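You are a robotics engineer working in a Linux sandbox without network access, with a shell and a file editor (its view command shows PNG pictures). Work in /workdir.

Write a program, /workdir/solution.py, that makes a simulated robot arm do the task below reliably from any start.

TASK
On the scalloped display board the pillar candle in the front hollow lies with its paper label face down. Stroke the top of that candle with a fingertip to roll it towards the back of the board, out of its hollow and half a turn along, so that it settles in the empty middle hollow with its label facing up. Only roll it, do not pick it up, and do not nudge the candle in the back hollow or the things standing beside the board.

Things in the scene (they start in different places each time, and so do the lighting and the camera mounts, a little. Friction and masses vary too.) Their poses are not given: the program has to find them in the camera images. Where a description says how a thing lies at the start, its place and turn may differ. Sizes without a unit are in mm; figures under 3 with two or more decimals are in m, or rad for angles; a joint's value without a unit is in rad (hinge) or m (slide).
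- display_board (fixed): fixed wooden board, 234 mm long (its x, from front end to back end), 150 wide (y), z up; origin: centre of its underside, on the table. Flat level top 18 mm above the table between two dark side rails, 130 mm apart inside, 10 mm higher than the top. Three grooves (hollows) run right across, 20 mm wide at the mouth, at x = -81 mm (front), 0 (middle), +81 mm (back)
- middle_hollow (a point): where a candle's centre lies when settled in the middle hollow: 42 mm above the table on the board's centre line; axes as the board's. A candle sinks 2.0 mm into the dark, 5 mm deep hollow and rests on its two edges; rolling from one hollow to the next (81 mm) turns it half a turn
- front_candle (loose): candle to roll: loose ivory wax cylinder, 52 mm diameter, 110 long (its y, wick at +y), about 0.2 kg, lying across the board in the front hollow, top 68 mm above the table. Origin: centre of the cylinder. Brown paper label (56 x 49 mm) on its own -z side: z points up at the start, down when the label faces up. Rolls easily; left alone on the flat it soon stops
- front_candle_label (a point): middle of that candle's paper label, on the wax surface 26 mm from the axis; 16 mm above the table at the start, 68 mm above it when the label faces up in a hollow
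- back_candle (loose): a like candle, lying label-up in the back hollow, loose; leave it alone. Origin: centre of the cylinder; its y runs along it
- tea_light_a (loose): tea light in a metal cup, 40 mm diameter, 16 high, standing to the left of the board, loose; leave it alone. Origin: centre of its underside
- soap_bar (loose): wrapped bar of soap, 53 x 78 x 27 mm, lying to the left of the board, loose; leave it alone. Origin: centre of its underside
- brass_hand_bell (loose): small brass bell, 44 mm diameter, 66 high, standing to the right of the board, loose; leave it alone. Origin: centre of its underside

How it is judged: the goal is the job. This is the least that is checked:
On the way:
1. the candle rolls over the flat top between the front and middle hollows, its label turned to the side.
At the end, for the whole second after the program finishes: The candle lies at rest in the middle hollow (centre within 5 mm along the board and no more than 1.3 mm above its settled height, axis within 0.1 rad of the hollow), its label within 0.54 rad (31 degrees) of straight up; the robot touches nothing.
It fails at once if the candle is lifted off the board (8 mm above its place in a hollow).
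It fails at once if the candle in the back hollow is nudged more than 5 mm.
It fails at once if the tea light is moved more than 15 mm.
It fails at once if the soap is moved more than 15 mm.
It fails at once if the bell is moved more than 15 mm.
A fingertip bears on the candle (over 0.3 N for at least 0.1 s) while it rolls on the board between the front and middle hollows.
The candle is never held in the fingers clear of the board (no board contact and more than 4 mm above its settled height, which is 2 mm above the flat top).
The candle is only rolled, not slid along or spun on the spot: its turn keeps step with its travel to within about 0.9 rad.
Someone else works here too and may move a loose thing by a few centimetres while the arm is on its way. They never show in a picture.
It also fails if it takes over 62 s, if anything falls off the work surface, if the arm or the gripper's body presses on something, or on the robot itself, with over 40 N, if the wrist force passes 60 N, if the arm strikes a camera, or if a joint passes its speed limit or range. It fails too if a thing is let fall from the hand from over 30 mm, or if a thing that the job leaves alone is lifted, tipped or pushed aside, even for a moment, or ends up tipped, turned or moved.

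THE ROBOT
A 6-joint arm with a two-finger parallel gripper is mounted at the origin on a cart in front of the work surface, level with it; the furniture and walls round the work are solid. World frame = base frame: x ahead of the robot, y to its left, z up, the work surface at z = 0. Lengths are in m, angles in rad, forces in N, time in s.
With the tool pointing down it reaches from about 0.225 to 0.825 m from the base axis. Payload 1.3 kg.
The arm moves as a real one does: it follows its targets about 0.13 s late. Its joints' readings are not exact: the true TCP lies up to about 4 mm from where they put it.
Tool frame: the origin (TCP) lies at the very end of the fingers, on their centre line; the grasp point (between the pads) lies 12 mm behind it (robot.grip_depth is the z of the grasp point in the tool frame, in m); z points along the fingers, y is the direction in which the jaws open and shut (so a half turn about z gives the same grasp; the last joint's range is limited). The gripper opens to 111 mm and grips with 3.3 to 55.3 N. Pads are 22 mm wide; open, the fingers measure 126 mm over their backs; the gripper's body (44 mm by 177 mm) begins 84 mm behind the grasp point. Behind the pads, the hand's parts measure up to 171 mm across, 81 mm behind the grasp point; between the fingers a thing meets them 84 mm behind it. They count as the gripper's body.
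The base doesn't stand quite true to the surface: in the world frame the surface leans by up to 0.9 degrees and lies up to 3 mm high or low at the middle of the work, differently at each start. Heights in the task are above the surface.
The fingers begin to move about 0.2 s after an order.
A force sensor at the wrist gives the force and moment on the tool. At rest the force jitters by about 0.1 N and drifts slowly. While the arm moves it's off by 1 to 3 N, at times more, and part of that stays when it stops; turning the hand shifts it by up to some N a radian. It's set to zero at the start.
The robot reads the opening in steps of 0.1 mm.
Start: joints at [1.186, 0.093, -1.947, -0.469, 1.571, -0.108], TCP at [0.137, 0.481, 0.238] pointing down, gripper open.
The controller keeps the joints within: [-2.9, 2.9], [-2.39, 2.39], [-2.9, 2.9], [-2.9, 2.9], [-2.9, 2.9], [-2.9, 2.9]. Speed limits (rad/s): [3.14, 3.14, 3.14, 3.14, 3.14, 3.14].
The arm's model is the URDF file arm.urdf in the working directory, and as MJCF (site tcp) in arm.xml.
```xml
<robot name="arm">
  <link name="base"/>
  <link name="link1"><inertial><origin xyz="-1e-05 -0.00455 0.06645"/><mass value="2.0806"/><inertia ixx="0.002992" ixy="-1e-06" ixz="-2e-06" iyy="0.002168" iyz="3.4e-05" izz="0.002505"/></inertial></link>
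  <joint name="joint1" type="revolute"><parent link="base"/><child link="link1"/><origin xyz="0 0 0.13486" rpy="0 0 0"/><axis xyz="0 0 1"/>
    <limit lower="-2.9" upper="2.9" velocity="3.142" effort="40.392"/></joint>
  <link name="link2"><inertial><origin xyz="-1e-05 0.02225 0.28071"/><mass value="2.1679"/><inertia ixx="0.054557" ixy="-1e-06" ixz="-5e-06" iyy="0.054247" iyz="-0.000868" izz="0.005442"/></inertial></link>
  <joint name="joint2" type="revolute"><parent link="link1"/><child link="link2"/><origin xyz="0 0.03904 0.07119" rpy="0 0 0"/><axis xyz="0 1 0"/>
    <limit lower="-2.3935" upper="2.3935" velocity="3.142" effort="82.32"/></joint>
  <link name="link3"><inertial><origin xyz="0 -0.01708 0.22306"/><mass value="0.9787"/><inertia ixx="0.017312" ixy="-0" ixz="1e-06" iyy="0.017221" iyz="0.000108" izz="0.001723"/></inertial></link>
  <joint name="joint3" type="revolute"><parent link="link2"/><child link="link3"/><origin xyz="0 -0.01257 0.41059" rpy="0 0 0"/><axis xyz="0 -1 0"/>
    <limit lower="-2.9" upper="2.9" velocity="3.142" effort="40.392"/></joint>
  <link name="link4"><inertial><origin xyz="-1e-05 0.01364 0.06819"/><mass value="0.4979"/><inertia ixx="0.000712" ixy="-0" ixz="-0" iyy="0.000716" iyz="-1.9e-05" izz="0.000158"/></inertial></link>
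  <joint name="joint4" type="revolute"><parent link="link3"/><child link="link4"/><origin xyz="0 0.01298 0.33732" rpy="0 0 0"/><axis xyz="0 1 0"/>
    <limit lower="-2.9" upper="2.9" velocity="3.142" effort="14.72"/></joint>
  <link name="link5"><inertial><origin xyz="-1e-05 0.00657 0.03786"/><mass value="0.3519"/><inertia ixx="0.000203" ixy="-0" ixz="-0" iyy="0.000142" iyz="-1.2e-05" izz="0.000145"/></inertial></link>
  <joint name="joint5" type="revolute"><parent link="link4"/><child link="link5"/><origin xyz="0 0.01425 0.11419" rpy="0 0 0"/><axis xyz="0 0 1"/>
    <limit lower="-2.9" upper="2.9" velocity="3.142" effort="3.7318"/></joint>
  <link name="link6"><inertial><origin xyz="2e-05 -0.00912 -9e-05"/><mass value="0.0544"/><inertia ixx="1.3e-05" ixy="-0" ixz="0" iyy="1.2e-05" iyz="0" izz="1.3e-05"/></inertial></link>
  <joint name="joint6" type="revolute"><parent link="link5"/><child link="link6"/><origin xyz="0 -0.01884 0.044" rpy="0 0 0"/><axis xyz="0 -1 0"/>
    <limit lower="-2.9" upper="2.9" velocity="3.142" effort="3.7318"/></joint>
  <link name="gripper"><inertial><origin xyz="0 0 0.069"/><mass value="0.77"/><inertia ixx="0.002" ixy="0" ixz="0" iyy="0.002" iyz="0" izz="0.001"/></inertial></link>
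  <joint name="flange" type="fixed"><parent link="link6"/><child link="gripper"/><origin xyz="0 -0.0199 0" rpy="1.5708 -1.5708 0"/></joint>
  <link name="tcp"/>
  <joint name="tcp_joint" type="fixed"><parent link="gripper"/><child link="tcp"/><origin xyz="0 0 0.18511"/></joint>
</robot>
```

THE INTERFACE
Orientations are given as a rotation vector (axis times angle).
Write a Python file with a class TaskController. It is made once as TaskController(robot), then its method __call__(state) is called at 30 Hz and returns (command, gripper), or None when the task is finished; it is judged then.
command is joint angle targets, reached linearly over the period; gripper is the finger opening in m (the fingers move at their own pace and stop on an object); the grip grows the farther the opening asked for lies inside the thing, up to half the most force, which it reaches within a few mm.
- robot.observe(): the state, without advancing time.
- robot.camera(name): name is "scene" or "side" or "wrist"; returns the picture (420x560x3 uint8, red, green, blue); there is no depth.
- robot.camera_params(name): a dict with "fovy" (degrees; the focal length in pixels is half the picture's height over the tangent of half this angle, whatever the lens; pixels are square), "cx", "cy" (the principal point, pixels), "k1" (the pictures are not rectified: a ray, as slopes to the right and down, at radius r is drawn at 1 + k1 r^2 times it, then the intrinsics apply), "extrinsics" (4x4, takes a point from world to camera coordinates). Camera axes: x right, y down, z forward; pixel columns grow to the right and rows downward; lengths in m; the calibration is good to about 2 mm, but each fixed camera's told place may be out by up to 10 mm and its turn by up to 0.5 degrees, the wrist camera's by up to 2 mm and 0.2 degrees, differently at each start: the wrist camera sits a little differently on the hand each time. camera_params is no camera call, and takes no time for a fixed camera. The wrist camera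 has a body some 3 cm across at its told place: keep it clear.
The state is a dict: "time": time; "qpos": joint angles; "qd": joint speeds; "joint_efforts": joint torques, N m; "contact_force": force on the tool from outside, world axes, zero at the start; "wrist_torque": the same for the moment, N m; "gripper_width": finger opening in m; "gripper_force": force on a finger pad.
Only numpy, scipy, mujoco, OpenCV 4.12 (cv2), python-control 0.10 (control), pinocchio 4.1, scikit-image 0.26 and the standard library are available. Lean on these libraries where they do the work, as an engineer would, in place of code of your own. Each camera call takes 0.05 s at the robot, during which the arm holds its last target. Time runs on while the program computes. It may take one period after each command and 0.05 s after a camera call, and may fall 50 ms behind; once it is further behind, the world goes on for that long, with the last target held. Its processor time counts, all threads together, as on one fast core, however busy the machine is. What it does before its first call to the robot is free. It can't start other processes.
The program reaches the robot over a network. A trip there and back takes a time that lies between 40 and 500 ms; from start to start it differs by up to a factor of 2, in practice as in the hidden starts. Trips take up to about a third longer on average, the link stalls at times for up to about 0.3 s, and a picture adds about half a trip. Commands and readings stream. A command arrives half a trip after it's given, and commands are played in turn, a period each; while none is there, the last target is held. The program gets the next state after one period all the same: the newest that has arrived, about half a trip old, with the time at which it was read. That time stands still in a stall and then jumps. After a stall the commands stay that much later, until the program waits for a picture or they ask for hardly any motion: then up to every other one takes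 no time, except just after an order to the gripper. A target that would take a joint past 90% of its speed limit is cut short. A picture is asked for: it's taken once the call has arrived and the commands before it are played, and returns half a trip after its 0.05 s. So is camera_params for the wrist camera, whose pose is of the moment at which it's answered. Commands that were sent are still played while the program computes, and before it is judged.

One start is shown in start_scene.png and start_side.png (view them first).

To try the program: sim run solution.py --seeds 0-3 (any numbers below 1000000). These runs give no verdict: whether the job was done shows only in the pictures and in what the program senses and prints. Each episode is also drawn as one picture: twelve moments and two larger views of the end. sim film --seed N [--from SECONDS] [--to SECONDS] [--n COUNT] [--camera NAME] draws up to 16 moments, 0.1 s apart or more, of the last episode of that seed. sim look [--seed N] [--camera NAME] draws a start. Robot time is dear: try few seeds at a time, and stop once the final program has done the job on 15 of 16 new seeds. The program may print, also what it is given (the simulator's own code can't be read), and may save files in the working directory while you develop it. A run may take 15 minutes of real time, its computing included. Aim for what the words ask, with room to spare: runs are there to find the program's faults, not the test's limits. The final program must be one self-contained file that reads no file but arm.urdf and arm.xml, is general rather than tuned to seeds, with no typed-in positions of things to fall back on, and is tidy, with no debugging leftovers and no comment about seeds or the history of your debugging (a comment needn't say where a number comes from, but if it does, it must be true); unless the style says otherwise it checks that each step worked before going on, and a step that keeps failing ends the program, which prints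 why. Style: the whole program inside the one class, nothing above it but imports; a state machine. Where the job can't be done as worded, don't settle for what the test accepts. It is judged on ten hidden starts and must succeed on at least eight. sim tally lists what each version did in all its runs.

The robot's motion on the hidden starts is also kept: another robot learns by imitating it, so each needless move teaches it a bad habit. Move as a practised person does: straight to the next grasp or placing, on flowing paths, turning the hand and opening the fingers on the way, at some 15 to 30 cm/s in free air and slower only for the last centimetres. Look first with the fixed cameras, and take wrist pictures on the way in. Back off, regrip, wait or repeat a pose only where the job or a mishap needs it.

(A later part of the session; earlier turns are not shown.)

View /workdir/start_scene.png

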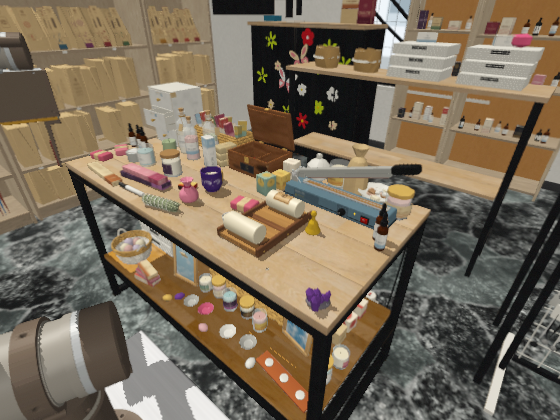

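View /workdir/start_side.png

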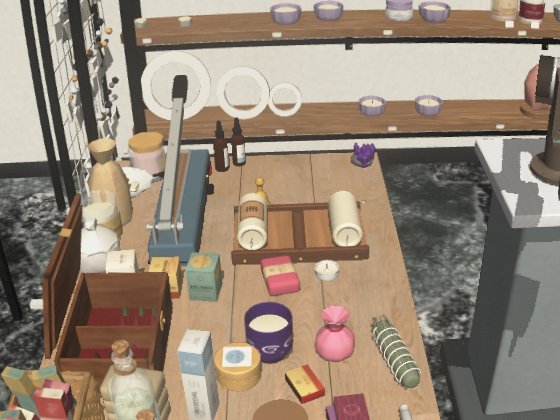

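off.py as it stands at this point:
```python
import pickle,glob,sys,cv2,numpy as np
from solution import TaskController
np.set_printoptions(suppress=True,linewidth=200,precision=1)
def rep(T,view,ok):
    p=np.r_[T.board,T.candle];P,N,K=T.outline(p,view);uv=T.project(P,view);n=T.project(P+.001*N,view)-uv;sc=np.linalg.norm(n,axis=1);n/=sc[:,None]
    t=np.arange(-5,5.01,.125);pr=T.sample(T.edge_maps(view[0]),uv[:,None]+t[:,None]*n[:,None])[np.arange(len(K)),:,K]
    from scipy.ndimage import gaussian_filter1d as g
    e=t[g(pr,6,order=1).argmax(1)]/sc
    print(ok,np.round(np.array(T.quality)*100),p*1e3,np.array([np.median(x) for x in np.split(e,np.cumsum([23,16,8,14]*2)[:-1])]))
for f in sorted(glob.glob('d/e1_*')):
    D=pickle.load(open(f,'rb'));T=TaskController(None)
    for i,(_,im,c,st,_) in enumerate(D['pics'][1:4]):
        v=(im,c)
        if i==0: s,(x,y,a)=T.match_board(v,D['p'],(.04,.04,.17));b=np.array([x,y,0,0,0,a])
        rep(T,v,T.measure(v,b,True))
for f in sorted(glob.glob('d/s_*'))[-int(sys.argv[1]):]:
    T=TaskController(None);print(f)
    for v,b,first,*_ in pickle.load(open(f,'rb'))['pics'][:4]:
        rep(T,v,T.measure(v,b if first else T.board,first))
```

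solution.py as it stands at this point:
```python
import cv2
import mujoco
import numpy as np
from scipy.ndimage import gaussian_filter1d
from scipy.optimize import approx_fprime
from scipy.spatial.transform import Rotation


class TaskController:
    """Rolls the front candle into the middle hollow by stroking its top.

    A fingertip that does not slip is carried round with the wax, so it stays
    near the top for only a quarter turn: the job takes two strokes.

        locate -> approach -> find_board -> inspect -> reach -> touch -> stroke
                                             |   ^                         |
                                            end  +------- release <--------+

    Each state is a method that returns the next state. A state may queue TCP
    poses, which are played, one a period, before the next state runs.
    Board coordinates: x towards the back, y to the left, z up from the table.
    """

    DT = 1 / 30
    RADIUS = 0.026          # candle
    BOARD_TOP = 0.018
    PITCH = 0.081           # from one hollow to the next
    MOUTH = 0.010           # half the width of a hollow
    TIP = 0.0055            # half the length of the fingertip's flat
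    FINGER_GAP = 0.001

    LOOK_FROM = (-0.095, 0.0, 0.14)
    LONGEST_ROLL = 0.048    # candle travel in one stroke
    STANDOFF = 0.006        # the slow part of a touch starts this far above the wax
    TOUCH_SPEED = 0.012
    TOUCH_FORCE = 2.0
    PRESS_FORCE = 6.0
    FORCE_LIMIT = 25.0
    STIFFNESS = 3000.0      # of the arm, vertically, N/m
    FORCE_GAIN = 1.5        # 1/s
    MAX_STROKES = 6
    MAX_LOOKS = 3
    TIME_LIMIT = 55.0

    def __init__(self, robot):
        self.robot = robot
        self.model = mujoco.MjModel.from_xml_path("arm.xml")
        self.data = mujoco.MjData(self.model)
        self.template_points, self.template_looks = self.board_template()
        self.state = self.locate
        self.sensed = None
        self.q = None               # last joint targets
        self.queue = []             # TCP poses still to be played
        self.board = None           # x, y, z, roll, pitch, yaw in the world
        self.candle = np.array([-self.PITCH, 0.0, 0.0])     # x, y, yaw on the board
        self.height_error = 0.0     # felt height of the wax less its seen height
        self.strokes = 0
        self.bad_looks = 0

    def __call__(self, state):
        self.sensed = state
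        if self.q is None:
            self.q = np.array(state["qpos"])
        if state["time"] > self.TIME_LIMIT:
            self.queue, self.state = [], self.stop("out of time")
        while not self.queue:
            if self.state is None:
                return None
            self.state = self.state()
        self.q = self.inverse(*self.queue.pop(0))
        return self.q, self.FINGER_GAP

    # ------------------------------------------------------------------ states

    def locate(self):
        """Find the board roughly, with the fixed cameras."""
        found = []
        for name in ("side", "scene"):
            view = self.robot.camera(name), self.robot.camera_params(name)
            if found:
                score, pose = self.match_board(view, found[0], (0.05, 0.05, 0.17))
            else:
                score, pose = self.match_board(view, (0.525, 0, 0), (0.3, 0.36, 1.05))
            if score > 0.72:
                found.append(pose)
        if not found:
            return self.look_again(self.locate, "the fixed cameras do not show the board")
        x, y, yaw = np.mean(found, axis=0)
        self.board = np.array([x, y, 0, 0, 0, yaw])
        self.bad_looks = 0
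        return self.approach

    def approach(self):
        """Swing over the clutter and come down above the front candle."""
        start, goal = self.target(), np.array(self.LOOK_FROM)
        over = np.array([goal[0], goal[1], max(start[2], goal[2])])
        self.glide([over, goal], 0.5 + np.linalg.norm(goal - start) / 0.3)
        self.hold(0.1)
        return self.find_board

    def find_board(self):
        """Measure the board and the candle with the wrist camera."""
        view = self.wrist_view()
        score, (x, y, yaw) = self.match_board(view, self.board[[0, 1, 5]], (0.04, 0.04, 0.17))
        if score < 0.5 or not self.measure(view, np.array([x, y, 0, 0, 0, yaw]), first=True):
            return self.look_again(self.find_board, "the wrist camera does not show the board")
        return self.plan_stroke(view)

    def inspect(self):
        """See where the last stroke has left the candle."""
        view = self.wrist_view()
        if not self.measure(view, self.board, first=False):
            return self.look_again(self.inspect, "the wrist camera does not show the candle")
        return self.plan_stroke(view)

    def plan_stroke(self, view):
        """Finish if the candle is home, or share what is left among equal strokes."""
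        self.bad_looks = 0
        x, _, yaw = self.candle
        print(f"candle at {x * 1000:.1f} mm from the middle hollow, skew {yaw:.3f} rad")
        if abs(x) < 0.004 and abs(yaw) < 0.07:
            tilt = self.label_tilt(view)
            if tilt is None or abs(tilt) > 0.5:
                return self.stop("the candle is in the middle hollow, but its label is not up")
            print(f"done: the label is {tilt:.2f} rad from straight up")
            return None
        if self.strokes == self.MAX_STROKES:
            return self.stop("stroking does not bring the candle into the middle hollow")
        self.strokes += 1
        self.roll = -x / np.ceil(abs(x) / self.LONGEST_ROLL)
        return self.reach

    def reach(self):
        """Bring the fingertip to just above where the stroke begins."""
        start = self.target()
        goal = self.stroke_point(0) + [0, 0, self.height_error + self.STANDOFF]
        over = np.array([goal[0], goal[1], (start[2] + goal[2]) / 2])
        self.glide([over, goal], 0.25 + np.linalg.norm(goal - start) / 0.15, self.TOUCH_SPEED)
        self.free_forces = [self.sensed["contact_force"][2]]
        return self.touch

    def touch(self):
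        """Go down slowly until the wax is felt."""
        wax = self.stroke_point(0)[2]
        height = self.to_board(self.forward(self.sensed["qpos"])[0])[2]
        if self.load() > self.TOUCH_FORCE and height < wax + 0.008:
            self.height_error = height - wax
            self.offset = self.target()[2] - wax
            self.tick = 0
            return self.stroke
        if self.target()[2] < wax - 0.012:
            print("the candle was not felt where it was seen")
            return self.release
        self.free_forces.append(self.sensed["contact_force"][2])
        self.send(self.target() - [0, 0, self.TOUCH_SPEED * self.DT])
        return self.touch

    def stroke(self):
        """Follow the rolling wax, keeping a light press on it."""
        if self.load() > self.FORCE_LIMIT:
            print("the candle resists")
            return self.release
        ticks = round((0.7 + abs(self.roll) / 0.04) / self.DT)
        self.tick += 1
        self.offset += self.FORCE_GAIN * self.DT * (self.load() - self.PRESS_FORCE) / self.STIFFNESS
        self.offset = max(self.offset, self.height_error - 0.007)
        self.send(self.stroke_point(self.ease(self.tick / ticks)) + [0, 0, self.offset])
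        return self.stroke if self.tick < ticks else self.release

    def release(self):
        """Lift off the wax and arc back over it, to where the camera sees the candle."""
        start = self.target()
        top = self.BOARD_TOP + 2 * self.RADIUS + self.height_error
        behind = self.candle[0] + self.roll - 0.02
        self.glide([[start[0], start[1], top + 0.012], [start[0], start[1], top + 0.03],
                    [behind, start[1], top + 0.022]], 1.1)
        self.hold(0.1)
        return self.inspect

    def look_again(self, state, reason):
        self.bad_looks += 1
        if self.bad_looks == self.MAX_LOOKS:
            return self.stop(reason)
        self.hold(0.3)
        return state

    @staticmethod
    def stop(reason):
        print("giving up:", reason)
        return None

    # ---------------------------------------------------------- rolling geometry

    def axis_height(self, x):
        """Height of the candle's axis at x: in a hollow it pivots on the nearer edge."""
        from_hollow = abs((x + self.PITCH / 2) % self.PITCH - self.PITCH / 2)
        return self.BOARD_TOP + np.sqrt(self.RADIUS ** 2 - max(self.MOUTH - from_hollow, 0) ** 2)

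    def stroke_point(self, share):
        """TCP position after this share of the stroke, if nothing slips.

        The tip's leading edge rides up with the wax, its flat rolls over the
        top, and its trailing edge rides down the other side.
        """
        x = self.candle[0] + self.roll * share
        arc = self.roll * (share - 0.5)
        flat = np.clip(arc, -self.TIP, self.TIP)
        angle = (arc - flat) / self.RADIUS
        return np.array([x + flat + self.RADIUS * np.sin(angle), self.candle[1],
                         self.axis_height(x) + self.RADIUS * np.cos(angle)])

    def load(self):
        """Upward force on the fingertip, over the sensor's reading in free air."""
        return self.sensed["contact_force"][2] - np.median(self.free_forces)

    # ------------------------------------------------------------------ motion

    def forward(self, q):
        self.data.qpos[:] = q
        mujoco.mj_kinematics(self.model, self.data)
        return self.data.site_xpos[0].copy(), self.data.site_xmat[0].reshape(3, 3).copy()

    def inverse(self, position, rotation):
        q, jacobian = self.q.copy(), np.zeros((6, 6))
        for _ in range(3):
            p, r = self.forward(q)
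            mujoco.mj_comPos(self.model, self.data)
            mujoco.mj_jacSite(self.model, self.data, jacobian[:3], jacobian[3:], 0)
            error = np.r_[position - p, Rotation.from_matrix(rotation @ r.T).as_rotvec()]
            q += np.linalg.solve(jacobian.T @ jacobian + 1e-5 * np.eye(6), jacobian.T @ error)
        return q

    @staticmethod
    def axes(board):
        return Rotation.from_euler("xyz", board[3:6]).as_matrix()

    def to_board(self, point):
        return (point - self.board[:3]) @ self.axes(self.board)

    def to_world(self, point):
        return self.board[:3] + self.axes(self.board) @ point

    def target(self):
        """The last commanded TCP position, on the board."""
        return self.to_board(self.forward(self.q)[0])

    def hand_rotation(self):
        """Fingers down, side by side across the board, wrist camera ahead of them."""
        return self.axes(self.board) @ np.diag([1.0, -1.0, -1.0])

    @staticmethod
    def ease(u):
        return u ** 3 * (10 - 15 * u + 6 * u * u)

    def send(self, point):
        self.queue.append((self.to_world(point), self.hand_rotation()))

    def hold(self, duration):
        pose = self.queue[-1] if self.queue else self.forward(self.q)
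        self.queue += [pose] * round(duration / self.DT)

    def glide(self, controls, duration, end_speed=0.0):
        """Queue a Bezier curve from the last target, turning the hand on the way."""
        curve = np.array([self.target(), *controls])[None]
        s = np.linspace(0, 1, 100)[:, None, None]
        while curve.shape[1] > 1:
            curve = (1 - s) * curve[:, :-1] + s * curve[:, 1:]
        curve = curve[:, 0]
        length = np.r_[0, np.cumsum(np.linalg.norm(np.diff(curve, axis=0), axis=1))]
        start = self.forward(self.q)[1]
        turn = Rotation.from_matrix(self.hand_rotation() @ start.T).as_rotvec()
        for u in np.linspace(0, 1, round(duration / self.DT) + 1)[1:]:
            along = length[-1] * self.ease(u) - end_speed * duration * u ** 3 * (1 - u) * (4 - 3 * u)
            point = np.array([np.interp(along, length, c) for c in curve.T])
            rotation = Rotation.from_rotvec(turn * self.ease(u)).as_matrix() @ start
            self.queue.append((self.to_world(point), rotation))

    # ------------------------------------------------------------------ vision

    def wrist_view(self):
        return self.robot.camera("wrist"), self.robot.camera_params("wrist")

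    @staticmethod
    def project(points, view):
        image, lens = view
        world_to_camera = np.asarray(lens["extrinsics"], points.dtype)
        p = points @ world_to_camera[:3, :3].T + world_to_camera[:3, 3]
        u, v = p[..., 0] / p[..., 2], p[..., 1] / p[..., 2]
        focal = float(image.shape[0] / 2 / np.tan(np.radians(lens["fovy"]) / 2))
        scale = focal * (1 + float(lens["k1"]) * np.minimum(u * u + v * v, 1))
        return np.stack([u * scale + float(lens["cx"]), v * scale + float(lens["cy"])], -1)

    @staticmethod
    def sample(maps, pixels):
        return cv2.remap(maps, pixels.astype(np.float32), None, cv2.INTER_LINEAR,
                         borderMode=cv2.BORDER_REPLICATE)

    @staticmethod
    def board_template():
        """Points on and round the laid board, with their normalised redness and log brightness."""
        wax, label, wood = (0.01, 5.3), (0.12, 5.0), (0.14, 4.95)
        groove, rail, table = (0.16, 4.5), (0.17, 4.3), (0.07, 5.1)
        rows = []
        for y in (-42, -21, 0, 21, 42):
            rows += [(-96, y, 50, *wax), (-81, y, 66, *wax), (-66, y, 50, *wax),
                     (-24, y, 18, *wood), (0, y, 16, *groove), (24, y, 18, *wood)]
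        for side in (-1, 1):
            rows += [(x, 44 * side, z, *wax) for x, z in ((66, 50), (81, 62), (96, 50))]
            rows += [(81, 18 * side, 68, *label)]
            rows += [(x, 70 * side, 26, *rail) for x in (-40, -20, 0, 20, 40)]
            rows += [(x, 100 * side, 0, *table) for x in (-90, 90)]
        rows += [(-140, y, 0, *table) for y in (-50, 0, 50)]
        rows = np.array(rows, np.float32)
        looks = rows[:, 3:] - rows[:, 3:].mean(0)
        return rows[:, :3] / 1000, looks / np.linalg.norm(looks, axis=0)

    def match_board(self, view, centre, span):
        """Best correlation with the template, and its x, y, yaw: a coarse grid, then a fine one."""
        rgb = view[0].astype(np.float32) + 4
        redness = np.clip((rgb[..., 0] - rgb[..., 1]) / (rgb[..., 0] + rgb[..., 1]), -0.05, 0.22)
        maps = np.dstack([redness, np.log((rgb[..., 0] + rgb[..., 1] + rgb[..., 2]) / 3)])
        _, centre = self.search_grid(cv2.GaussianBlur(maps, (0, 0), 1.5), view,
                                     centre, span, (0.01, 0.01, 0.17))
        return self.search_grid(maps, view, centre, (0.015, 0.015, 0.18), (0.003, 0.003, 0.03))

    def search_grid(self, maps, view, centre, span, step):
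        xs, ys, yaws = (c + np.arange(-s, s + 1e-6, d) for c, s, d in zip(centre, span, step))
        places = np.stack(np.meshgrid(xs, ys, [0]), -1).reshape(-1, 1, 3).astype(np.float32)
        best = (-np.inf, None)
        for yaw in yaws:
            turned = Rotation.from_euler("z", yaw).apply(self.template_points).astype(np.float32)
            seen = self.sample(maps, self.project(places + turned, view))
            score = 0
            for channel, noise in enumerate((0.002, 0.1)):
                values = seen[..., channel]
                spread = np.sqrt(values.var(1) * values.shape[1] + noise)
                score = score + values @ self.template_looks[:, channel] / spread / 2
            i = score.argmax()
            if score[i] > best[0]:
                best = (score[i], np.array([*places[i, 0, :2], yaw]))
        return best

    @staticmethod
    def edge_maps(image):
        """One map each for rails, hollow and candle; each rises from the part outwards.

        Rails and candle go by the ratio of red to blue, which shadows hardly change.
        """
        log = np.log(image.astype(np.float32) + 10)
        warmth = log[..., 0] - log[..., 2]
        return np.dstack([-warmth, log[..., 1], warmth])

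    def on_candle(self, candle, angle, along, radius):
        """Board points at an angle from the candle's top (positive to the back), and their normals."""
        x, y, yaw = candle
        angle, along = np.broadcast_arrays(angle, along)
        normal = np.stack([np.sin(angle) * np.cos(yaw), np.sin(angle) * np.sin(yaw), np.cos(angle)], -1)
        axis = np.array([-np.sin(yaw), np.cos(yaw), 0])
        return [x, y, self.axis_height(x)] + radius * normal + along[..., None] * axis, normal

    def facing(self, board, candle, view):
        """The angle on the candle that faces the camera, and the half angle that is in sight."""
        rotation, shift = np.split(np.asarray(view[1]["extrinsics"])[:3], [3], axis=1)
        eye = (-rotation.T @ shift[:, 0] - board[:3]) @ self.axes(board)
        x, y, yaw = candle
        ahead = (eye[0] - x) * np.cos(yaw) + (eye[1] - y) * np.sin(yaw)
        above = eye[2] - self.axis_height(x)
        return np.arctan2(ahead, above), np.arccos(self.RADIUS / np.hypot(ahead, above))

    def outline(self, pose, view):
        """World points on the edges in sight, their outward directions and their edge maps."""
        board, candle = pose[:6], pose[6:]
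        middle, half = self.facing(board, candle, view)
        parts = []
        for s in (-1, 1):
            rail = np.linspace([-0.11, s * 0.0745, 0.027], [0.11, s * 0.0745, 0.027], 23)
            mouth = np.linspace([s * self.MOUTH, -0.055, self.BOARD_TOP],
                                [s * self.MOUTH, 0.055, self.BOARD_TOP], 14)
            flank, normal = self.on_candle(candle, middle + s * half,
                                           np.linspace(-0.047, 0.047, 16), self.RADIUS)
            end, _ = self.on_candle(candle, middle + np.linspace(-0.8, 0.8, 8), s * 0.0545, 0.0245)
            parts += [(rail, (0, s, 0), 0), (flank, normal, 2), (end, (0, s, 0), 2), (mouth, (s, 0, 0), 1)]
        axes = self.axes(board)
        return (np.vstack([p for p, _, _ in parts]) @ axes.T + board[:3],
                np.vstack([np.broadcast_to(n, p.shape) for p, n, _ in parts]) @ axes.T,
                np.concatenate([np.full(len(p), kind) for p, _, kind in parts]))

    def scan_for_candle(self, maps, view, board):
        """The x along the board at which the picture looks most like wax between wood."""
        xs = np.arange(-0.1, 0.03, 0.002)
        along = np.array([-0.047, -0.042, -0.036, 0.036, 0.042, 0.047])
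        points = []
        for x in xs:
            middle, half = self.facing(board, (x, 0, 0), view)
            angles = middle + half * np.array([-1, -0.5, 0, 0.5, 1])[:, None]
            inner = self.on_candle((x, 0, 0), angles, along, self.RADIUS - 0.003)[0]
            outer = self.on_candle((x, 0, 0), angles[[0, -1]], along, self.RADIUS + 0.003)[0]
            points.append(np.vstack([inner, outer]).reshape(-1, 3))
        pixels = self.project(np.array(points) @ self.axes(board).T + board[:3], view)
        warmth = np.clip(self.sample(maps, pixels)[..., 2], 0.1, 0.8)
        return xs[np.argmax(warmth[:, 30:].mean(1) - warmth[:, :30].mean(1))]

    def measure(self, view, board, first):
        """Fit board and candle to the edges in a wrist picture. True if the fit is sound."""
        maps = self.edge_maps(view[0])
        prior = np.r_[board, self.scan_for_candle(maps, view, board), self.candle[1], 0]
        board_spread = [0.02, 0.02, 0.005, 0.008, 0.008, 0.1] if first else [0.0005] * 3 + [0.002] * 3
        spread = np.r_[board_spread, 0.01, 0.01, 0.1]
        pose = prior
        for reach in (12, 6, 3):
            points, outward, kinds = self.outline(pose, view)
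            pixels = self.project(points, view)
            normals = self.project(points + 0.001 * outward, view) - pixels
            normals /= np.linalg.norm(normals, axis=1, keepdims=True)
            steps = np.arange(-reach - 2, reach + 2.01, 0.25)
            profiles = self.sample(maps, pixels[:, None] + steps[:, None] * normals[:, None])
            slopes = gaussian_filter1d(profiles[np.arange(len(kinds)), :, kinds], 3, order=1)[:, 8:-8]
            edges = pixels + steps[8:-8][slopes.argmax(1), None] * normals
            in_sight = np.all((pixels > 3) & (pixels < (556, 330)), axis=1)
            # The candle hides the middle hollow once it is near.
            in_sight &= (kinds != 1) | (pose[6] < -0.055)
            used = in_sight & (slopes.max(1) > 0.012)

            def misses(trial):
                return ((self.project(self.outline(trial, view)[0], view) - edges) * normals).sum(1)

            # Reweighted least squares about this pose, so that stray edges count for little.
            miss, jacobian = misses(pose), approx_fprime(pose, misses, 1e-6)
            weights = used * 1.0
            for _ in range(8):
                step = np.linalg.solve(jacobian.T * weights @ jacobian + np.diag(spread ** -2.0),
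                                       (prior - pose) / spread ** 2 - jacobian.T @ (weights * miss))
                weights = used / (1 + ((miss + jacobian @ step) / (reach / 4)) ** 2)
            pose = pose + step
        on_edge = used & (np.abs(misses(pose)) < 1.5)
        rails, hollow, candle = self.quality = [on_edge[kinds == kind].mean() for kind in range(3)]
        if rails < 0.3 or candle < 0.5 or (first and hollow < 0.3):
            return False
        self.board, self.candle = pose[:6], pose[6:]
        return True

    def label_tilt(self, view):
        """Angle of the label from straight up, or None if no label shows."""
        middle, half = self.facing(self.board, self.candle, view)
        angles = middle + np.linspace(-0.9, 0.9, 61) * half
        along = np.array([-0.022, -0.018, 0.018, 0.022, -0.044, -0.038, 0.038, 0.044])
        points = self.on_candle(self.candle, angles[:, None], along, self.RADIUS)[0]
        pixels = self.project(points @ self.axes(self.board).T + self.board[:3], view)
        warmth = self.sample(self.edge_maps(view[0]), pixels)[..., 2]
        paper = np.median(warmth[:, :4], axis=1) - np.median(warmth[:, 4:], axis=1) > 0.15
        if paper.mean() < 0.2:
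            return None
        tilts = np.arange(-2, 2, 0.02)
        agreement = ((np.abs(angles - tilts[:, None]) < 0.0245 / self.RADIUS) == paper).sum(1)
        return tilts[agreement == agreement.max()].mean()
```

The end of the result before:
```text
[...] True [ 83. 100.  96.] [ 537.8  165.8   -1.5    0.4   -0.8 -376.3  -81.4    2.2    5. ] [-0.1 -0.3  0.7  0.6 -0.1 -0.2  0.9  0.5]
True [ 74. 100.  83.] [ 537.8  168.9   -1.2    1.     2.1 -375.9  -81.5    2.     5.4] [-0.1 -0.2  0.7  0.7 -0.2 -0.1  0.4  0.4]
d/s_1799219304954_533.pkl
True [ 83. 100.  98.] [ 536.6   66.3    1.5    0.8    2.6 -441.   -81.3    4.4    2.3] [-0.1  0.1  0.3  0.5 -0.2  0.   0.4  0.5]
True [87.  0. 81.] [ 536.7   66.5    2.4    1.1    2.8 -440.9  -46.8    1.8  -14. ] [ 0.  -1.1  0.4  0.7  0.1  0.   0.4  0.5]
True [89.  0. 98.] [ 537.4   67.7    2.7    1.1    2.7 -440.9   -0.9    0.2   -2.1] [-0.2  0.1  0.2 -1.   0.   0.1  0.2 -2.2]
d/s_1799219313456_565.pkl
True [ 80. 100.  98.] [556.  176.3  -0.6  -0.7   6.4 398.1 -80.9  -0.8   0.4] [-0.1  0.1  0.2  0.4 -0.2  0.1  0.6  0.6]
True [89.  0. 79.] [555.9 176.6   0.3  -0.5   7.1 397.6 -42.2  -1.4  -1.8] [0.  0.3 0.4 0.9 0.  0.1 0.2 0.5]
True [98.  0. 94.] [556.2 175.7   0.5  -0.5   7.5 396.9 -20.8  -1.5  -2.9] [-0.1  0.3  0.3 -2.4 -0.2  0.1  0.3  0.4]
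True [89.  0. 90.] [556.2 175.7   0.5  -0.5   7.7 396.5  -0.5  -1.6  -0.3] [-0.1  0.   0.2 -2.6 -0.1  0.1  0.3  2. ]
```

```bash
cd /workdir; python3 - <<'E'
s=open('solution.py').read()
def r(a,b):
    global s
    assert a in s,a
    s=s.replace(a,b)
r("    TIME_LIMIT = 55.0\n","")
r('''        if state["time"] > self.TIME_LIMIT:
            self.queue, self.state = [], self.stop("out of time")
''','')
r("LONGEST_ROLL = 0.048 ","LONGEST_ROLL = 0.052 ")
r("STANDOFF = 0.006 ","STANDOFF = 0.004 ")
r("TOUCH_SPEED = 0.012\n","TOUCH_SPEED = 0.012\n    LEAD = 0.006            # furthest the target may run below the arm in a touch\n")
r("PRESS_FORCE = 6.0","PRESS_FORCE = 5.0")
r("0.5 + np.linalg.norm(goal - start) / 0.3","0.3 + np.linalg.norm(goal - start) / 0.24")
r("        self.strokes = 0\n","""        self.roll = 0.0             # candle travel planned for this stroke
        self.tick = 0               # periods into the stroke
        self.offset = 0.0           # commanded height over the stroke's path
        self.free_forces = []       # vertical force readings before the touch
        self.strokes = 0
""")
r("np.ceil(abs(x) / self.LONGEST_ROLL)","(abs(x) // self.LONGEST_ROLL + 1)")
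r("        self.send(self.target() - [0, 0, self.TOUCH_SPEED * self.DT])\n","""        point = self.target()
        if point[2] > height - self.LEAD:
            point[2] -= self.TOUCH_SPEED * self.DT
        self.send(point)
""")
r("(0.7 + abs(self.roll) / 0.04)","(0.5 + abs(self.roll) / 0.045)")
r('''        self.glide([[start[0], start[1], top + 0.012], [start[0], start[1], top + 0.03],
                    [behind, start[1], top + 0.022]], 1.1)
''','''        # Leaving with a little follow-through keeps the tip from dragging the candle back.
        beyond = start[0] + 0.008 * np.sign(self.roll)
        self.glide([[beyond, start[1], top + 0.008], [beyond, start[1], top + 0.03],
                    [behind, start[1], top + 0.022]], 0.9)
''')
r("self.hold(0.1)","self.hold(self.SETTLE)")
r("    MAX_STROKES","    SETTLE = 0.13           # the arm's lag, waited out before a wrist picture\n    MAX_STROKES")
r("return u ** 3 * (10 - 15 * u + 6 * u * u)","return u * u * (3 - 2 * u)")
r("u ** 3 * (1 - u) * (4 - 3 * u)","u * u * (1 - u)")
r('''            mouth = np.linspace([s * self.MOUTH, -0.055, self.BOARD_TOP],
                                [s * self.MOUTH, 0.055, self.BOARD_TOP], 14)''','''            mouth = np.linspace([s * 0.0105, -0.055, 0.018], [s * 0.0105, 0.055, 0.018], 14)''')
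r("s * 0.0545","s * 0.0548")
open('solution.py','w').write(s)
E
cat solution.py wrap.txt > dev.py; sim run dev.py --seeds 1-3; python3 pl.py s 3
```

View /workdir/v.png

```text
seed 1: ran (12.36 s, 0.1 s of it while the program computed)
  peaks (forces smoothed over 0.04 s; joint_speed as a share of its limit): {'wrist_N': 10.18, 'joint_speed': 0.24}
  printed:
    match 0.95 [0.555 0.18  0.31 ]
    match 0.82 [0.565 0.18  0.37 ]
    match 0.96 [0.566 0.177 0.4  ]
    t 2.83 True [0.85 1.   0.98] [556.7 176.6  -1.3   0.1   5.3 396.4] [-81.1  -0.7   1.8] herr 0.0 cpu 0.02
    candle at -81.1 mm from the middle hollow, skew 0.002 rad
    t 6.70 True [0.91 0.   0.79] [556.8 176.8  -0.2   0.4   6.  396.3] [-43.8  -4.2  -2.2] herr 3.3 cpu 0.02
    candle at -43.8 mm from the middle hollow, skew -0.002 rad
    t 10.74 True [0.96 0.   0.94] [557.1 176.1   0.1   0.5   6.1 396.1] [-1.7 -4.3  1.2] herr 1.6 cpu 0.02
    candle at -1.7 mm from the middle hollow, skew 0.001 rad
    done: the label is -0.10 rad from straight up
seed 2: ran (15.28 s, 0.09 s of it while the program computed)
  peaks (forces smoothed over 0.04 s; joint_speed as a share of its limit): {'wrist_N': 12.4, 'joint_speed': 0.22}
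  printed:
    match 0.97 [ 0.555  0.194 -0.37 ]
    match 0.94 [ 0.538  0.167 -0.34 ]
    match 0.96 [ 0.54   0.165 -0.385]
    t 2.66 True [0.87 1.   0.96] [ 537.2  168.6   -3.9    0.9    2.  -378.1] [-81.2   2.1   0.3] herr 0.0 cpu 0.02
    candle at -81.2 mm from the middle hollow, skew 0.000 rad
    t 6.66 True [0.85 0.   0.81] [ 536.6  166.7   -2.1    1.5    2.2 -376.2] [-39.4  -1.4 -18.4] herr 2.2 cpu 0.02
    candle at -39.4 mm from the middle hollow, skew -0.018 rad
    t 10.36 True [0.91 0.   0.98] [ 535.1  163.6   -1.8    1.7    1.7 -377.2] [ 4.  -3.1 -8.1] herr 3.0 cpu 0.02
    candle at 4.0 mm from the middle hollow, skew -0.008 rad
    t 13.72 True [0.91 0.   0.98] [ 536.2  166.6   -0.9    1.7    1.2 -376.9] [ 3.2 -4.   3.2] herr 1.2 cpu 0.02
    candle at 3.2 mm from the middle hollow, skew 0.003 rad
    done: the label is -0.08 rad from straight up
seed 3: ran (11.9 s, 0.1 s of it while the program computed)
  peaks (forces smoothed over 0.04 s; joint_speed as a share of its limit): {'wrist_N': 9.29, 'joint_speed': 0.23}
  printed:
    match 0.94 [0.559 0.207 0.03 ]
    match 0.80 [0.562 0.21  0.06 ]
    match 0.89 [0.576 0.212 0.045]
    t 2.57 True [0.8 1.  0.9] [568.9 209.1  -2.8  -0.   -5.7  65.5] [-81.3  -1.   -2.4] herr 0.0 cpu 0.02
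    candle at -81.3 mm from the middle hollow, skew -0.002 rad
    t 6.51 True [0.85 0.   0.81] [569.  209.9  -1.7   0.2  -5.7  66.4] [-44.1  -0.8   2.4] herr 1.9 cpu 0.02
    candle at -44.1 mm from the middle hollow, skew 0.002 rad
    t 10.38 True [0.85 0.   0.92] [568.8 213.   -1.4  -0.1  -6.2  68. ] [-3.4 -1.   3.8] herr 2.0 cpu 0.02
    candle at -3.4 mm from the middle hollow, skew 0.004 rad
    done: the label is 0.02 rad from straight up
seed 1 drawn, picture: /workdir/pics/film_23_1.png
seed 2 drawn, picture: /workdir/pics/film_23_2.png
seed 3 drawn, picture: /workdir/pics/film_23_3.png
3 run
```

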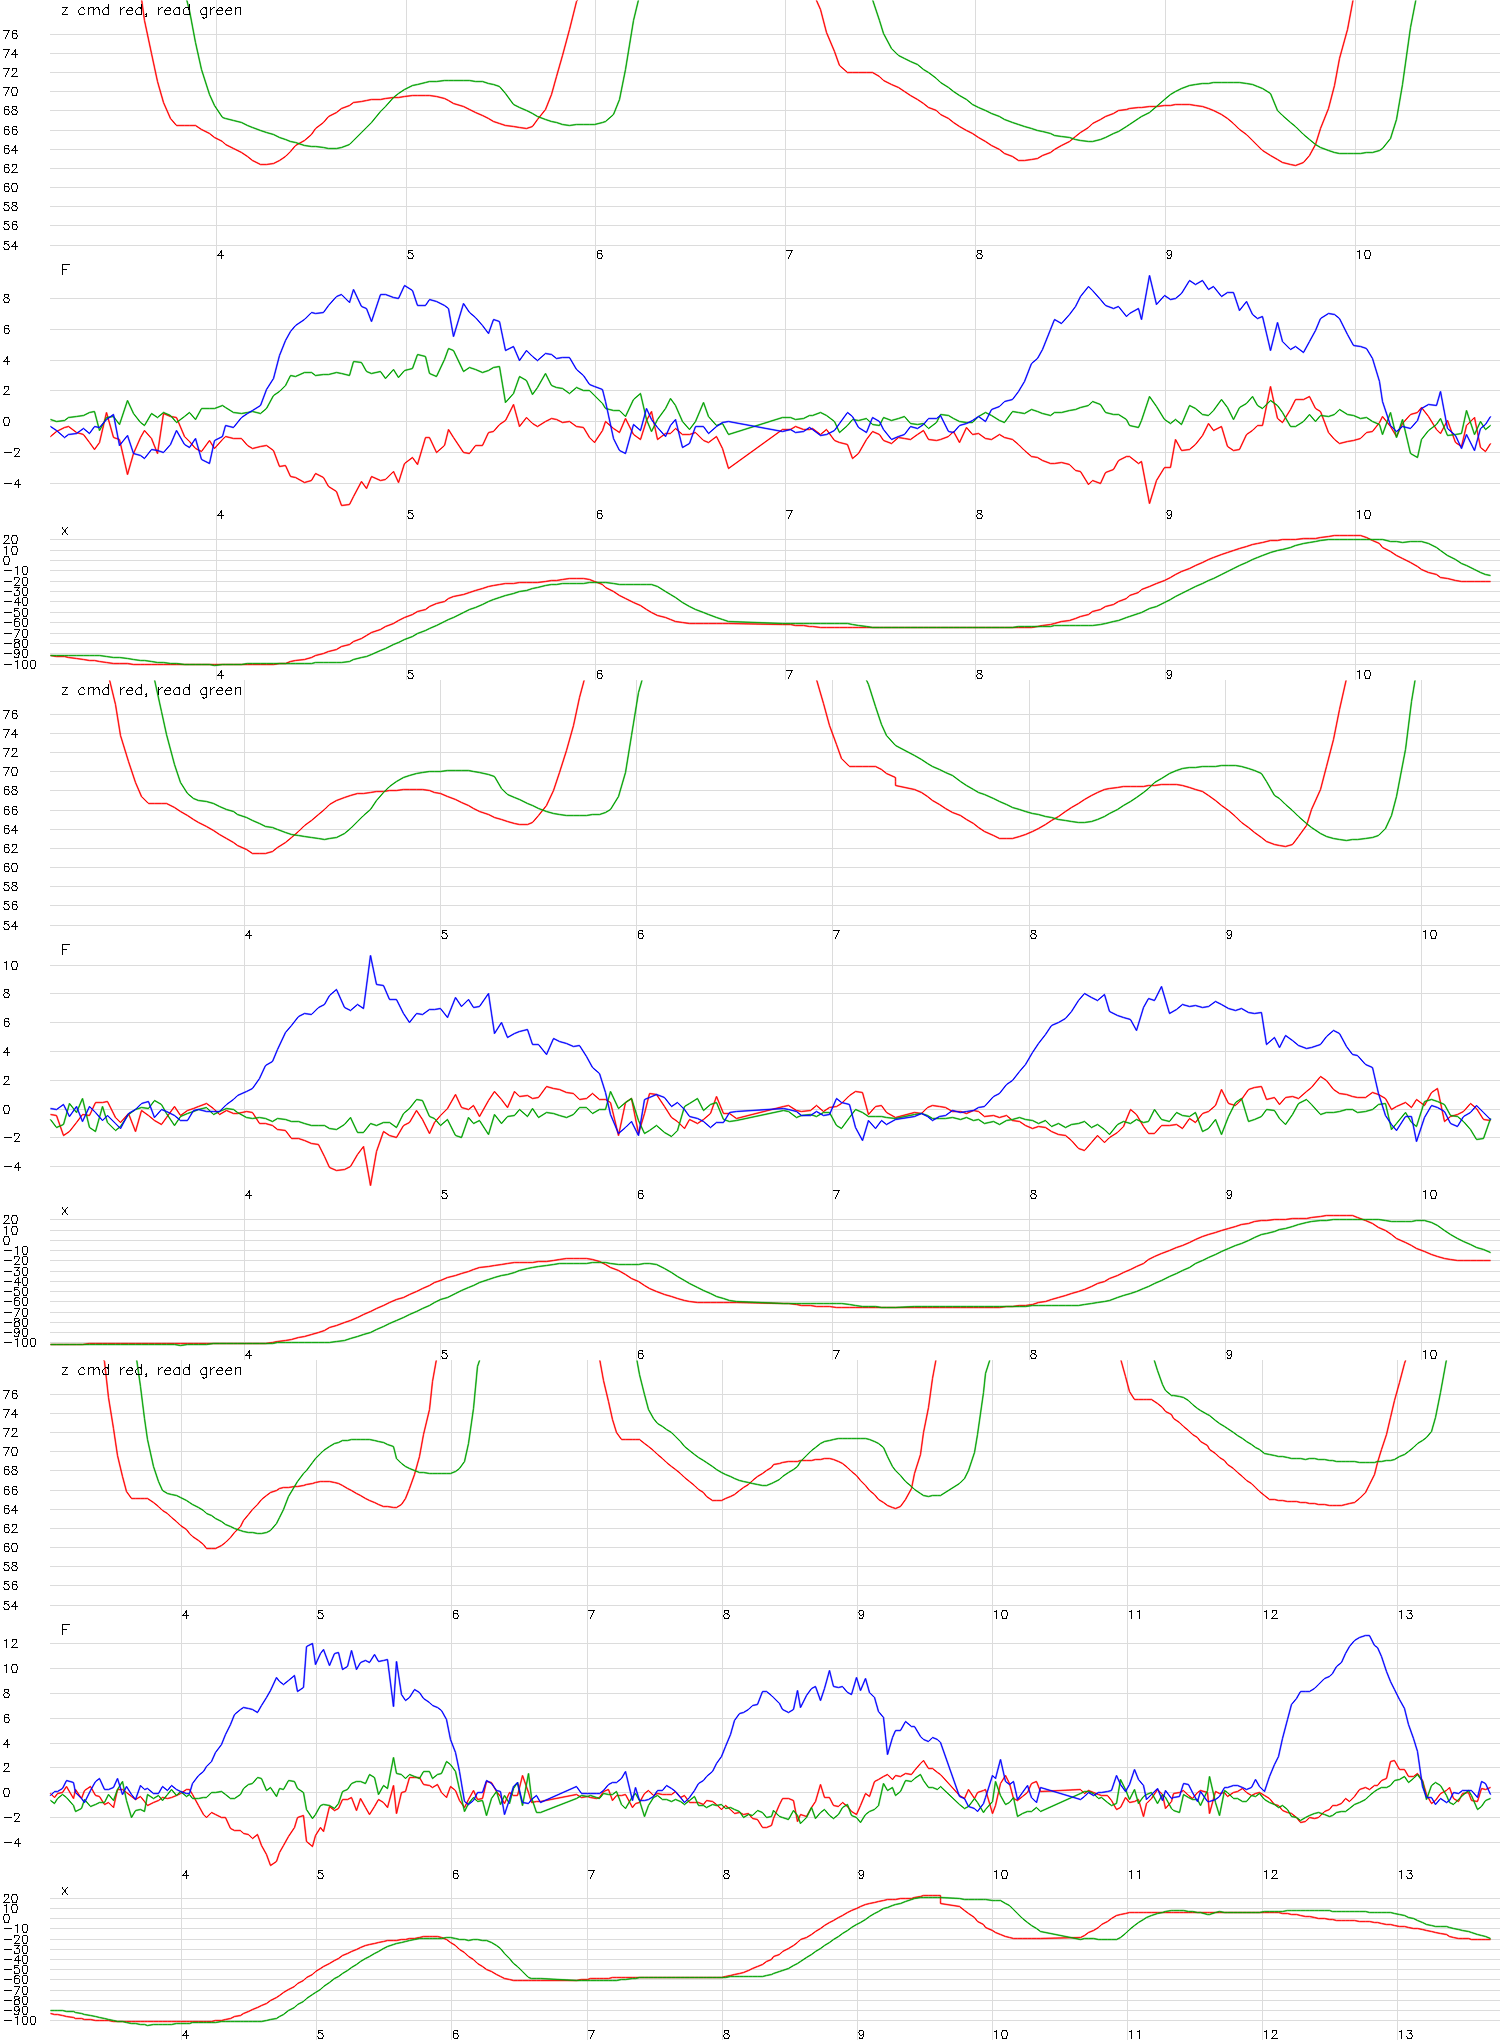

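```bash
cd /workdir; python3 - <<'E'
s=open('solution.py').read()
def r(a,b):
    global s
    assert a in s,a
    s=s.replace(a,b)
r('''        return self.robot.camera("wrist"), self.robot.camera_params("wrist")
''','''        """A wrist picture, with the camera's pose from the joint reading that comes with it."""
        if self.wrist_lens is None:
            self.wrist_lens = self.robot.camera_params("wrist")
            self.tool_to_camera = self.wrist_lens["extrinsics"] @ self.tool_to_world()
        image = self.robot.camera("wrist")
        extrinsics = self.tool_to_camera @ np.linalg.inv(self.tool_to_world())
        return image, {**self.wrist_lens, "extrinsics": extrinsics}

    def tool_to_world(self):
        pose = np.eye(4)
        pose[:3, 3], pose[:3, :3] = self.forward(self.robot.observe()["qpos"])
        return pose
''')
r('''        if self.wrist_lens is None:
            self.wrist_lens = self.robot.camera_params("wrist")
            self.tool_to_camera = self.wrist_lens["extrinsics"] @ self.tool_to_world()
''','')
r('''        self.bad_looks = 0
        return self.approach''','''        self.wrist_lens = self.robot.camera_params("wrist")
        self.tool_to_camera = self.wrist_lens["extrinsics"] @ self.tool_to_world()
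        self.bad_looks = 0
        return self.approach''')
r("        self.board = None  ","        self.wrist_lens = None\n        self.tool_to_camera = None\n        self.board = None  ")
r("STANDOFF = 0.004 ","STANDOFF = 0.005 ")
r("        goal = self.stroke_point(0) + [0, 0, self.height_error + self.STANDOFF]\n","""        standoff = self.STANDOFF if self.strokes == 1 else self.STANDOFF / 2
        goal = self.stroke_point(0) + [0, 0, self.height_error + standoff]
""")
a=s.index("    def facing(");b=s.index("    def scan_for_candle")
s=s[:a]+'''    def eye(self, board, view):
        """The camera's place, on the board."""
        return (np.linalg.inv(view[1]["extrinsics"])[:3, 3] - board[:3]) @ self.axes(board)

    def facing(self, candle, eye):
        """The angle on the candle that faces the camera, and the half angle that is in sight."""
        x, y, yaw = candle
        ahead = (eye[0] - x) * np.cos(yaw) + (eye[1] - y) * np.sin(yaw)
        above = eye[2] - self.axis_height(x)
        return np.arctan2(ahead, above), np.arccos(self.RADIUS / np.hypot(ahead, above))

    def outline(self, pose, view):
        """World points on the model's edges, their outward directions and the parts they are of."""
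        board, candle, back_candle = pose[:6], pose[6:], (self.PITCH, 0, 0)
        eye = self.eye(board, view)
        middle, half = self.facing(candle, eye)
        back_middle, back_half = self.facing(back_candle, eye)
        along = np.linspace(-0.045, 0.045, 16)
        parts = []
        for s in (-1, 1):
            rail = np.linspace([-0.11, s * 0.0745, 0.027], [0.11, s * 0.0745, 0.027], 23)
            mouth = np.linspace([s * 0.0105, -0.055, 0.018], [s * 0.0105, 0.055, 0.018], 14)
            end, _ = self.on_candle(candle, middle + np.linspace(-0.8, 0.8, 8), s * 0.0548, 0.0245)
            parts += [
                (rail, (0, s, 0), self.RAIL),
                (mouth, (s, 0, 0), self.HOLLOW),
                (end, (0, s, 0), self.CANDLE),
                (*self.on_candle(candle, middle + s * half, along, self.RADIUS), self.CANDLE),
                (*self.on_candle(back_candle, back_middle + s * back_half, along, self.RADIUS),
                 self.BACK_CANDLE)]
        axes = self.axes(board)
        return (np.vstack([p for p, _, _ in parts]) @ axes.T + board[:3],
                np.vstack([np.broadcast_to(n, p.shape) for p, n, _ in parts]) @ axes.T,
                np.concatenate([np.full(len(p), kind) for p, _, kind in parts]))

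'''+s[b:]
r("        points = []\n        for x in xs:\n            middle, half = self.facing(board, (x, 0, 0), view)","        eye, points = self.eye(board, view), []\n        for x in xs:\n            middle, half = self.facing((x, 0, 0), eye)")
r("self.facing(self.board, self.candle, view)","self.facing(self.candle, self.eye(self.board, view))")
r("np.dstack([-warmth, log[..., 1], warmth])","np.dstack([-warmth, log[..., 1], warmth, warmth])")
r("One map each for rails, hollow and candle; each rises from the part outwards.","One map for each part of the model; each rises from the part outwards.")
r("Rails and candle go by","Rails and candles go by")
r("self.sample(maps, pixels)[..., 2]","self.sample(maps, pixels)[..., self.CANDLE]")
r("pixels)[..., 2]","pixels)[..., self.CANDLE]")
r("(kinds != 1)","(kinds != self.HOLLOW)")
r("    LOOK_FROM","    RAIL, HOLLOW, CANDLE, BACK_CANDLE = range(4)    # parts of the edge model\n\n    LOOK_FROM")
r("[0.0005] * 3 + [0.002] * 3","[0.003, 0.003, 0.001, 0.002, 0.002, 0.005]")
r('''        rails, hollow, candle = self.quality = [on_edge[kinds == kind].mean() for kind in range(3)]
        if rails < 0.3 or candle < 0.5 or (first and hollow < 0.3):''','''        rails, hollow, candle, back_candle = self.quality = [on_edge[kinds == kind].mean() for kind in range(4)]
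        if rails < 0.3 or candle < 0.5 or max(hollow, back_candle) < 0.3:''')
open('solution.py','w').write(s)
E
sed -i 's/\[23,16,8,14\]/[23,14,8,16,16]/' off.py; python3 off.py 5
```

```text
True [ 87. 100.  96.  50.] [568.9 208.8  -1.1  -0.1  -6.2  68.2 -81.3  -0.9  -7.6] [ 0.   0.1  0.  -0.1 -0.   0.   0.1  0.1 -0.1  0.4]
True [ 78. 100.  96.  50.] [567.9 208.4  -1.6  -0.2  -8.9  68.1 -81.3  -0.9  -2.3] [ 0.   0.2 -0.1  0.  -0.1  0.   0.1  0.  -0.1 -0.1]
True [ 70. 100.  92.   0.] [568.7 209.2  -1.1  -0.9 -11.   68.7 -81.4  -1.   -1.7] [ 0.   0.2  0.  -0.3 -0.1  0.   0.1 -0.1  0.  -0.4]
True [ 89. 100. 100.  50.] [ 537.4   66.     2.3    0.5    1.6 -440.5  -81.4    4.5    0.1] [-0.1  0.1  0.2  0.  -0.2 -0.1 -0.1  0.2  0.  -3.2]
True [ 80. 100.  98.  50.] [ 536.1   65.9    1.8    2.5    1.4 -441.2  -81.4    4.5    2.6] [-0.1  0.1  0.1  0.1 -0.1 -0.2 -0.   0.2  0.1  0.6]
True [ 72. 100.  96.   0.] [ 537.    66.7    2.6    0.3    1.3 -440.9  -81.4    4.2    2.5] [-0.1  0.1  0.1 -0.1  0.8 -0.1  0.1  0.1 -0.1 -0.5]
True [ 85. 100.  98.  50.] [556.5 176.5   0.6  -0.2   3.  398.  -81.1  -0.8   3.5] [ 0.   0.1  0.   0.1 -0.2 -0.1 -0.1  0.   0.   1.3]
True [ 83. 100.  94.  50.] [555.  176.   -0.4  -0.4   6.1 397.6 -81.1  -0.7   0.2] [ 0.   0.1  0.1  0.1 -0.1 -0.1  0.   0.1  0.  -0.7]
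True [ 70. 100.  94.   0.] [556.3 175.8   0.3   0.3   5.5 397.4 -81.3  -0.8   0.2] [0.  0.1 0.1 0.2 0.6 0.  0.1 0.  0.1 0.5]
True [ 91. 100.  96.  50.] [ 539.   166.    -0.9   -0.    -1.2 -377.1  -81.4    2.2    1.3] [-0.1  0.1  0.1 -0.2 -0.2 -0.1 -0.2  0.2 -0.1 -0.9]
True [ 83. 100.  98.  50.] [ 537.9  165.8   -1.3    0.9   -1.5 -375.9  -81.4    2.2    1.4] [-0.2  0.2  0.4 -0.3 -0.2 -0.1 -0.1  0.5 -0.2 -0.5]
True [ 74. 100.  90.   0.] [ 537.7  168.9   -1.4    1.3    3.1 -376.1  -81.5    1.9    6.2] [-0.1  0.1  0.3 -0.1  1.4 -0.1  0.1  0.2 -0.1  0.2]
d/s_1799219304954_533.pkl
True [ 83. 100.  98.  50.] [ 536.6   66.3    1.3    0.7    1.4 -441.6  -81.4    4.4    2.2] [-0.1  0.1  0.1  0.1 -0.1 -0.1  0.   0.1  0.1 -1.4]
True [87.  0. 79. 50.] [ 537.    66.4    2.5    0.8    1.3 -440.9  -46.9    1.8  -13.1] [-0.1  0.5  0.1 -1.9  0.   0.  -0.2  0.1  0.  -0.7]
True [93.  0. 98. 97.] [ 536.9   68.1    2.6    0.8    1.  -442.2   -0.3    0.1   -0.9] [-0.1 -0.4  0.   0.2  0.  -0.1 -2.1  0.1  0.2  0.1]
d/s_1799219313456_565.pkl
True [ 80. 100.  98.  50.] [556.2 176.3  -0.7  -0.9   5.2 397.6 -81.1  -0.7   2.8] [-0.1  0.1  0.1  0.1 -0.1 -0.1 -0.1  0.2  0.1  0.1]
True [89.  0. 77. 50.] [556.3 176.8   0.3  -0.9   5.5 397.4 -42.5  -1.5  -1.2] [ 0.   0.9  0.1  0.4  0.   0.  -0.5  0.1  0.1 -1. ]
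True [98.  0. 92. 81.] [556.3 175.7   0.4  -1.    5.7 396.4 -20.9  -1.5  -1.4] [-0.1 -2.6  0.   0.6  0.  -0.1 -0.2  0.1  0.1  0.3]
True [ 89.   0.  90. 100.] [556.1 175.7   0.3  -1.1   5.8 395.7  -0.3  -1.6   0.4] [ 0.  -3.1  0.   0.1  0.1  0.   1.6 -0.   0.1  0. ]
d/s_1799219487244_557.pkl
True [ 85. 100.  98.  50.] [556.7 176.6  -1.2  -0.4   5.  396.2 -81.1  -0.7   3.3] [-0.1  0.1  0.1  0.1 -0.1 -0.1 -0.1  0.2  0.1 -0.9]
True [89.  0. 79. 50.] [556.1 176.4   0.3  -0.4   5.7 395.6 -42.9  -4.2  -1. ] [-0.1  0.7  0.1 -2.9  0.   0.  -0.4  0.2  0.   0.9]
True [ 96.   0.  94. 100.] [555.7 175.4   0.5  -0.4   5.8 396.3  -0.2  -4.2   0.7] [-0.1 -2.9  0.1  0.2  0.  -0.1  3.   0.1  0.2  0. ]
d/s_1799219487348_568.pkl
True [ 80. 100.  92.  50.] [568.9 209.1  -2.8  -0.   -6.2  65.4 -81.2  -1.   -2.2] [-0.1  0.1  0.  -0.3  0.  -0.1  0.1  0.  -0.1 -0.8]
True [89.  0. 83. 50.] [568.  210.   -1.    0.1  -6.9  68.4 -43.   -0.9   2.1] [ 0.   0.4  0.  -2.7  0.   0.  -0.1  0.   0.1 -0.3]
True [ 96.   0.  92. 100.] [565.6 213.   -0.5   0.1  -7.9  71.1  -0.2  -1.3  -0.3] [-0.1 -1.  -0.   0.2  0.1 -0.2  3.3 -0.   0.1  0.1]
d/s_1799219490994_536.pkl
True [ 87. 100.  96.  50.] [ 537.3  168.5   -3.7    1.     1.7 -378.6  -81.2    2.1    1.6] [-0.1  0.1  0.4 -0.3 -0.2 -0.1 -0.1  0.3 -0.1 -0.5]
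True [87.  0. 98. 50.] [ 539.1  165.1   -0.7    1.2    1.5 -377.1  -42.1   -1.3  -16.7] [ 0.   0.6  0.3  0.5  0.  -0.1 -0.4  0.2  0.2  0. ]
True [100.   0.  98. 100.] [ 539.   161.6   -0.8    1.2    0.7 -381.3   -0.4   -2.7   -4. ] [-0.3 -2.6  0.4  0.1 -0.1 -0.3 -3.9  0.6  0.2  0. ]
True [ 96.   0.  98. 100.] [ 539.7  165.4   -0.     1.3   -0.2 -376.5   -0.4   -4.2    2.5] [-0.1 -0.7  0.2  0.   0.  -0.1 -3.5  0.1  0.1  0. ]
```

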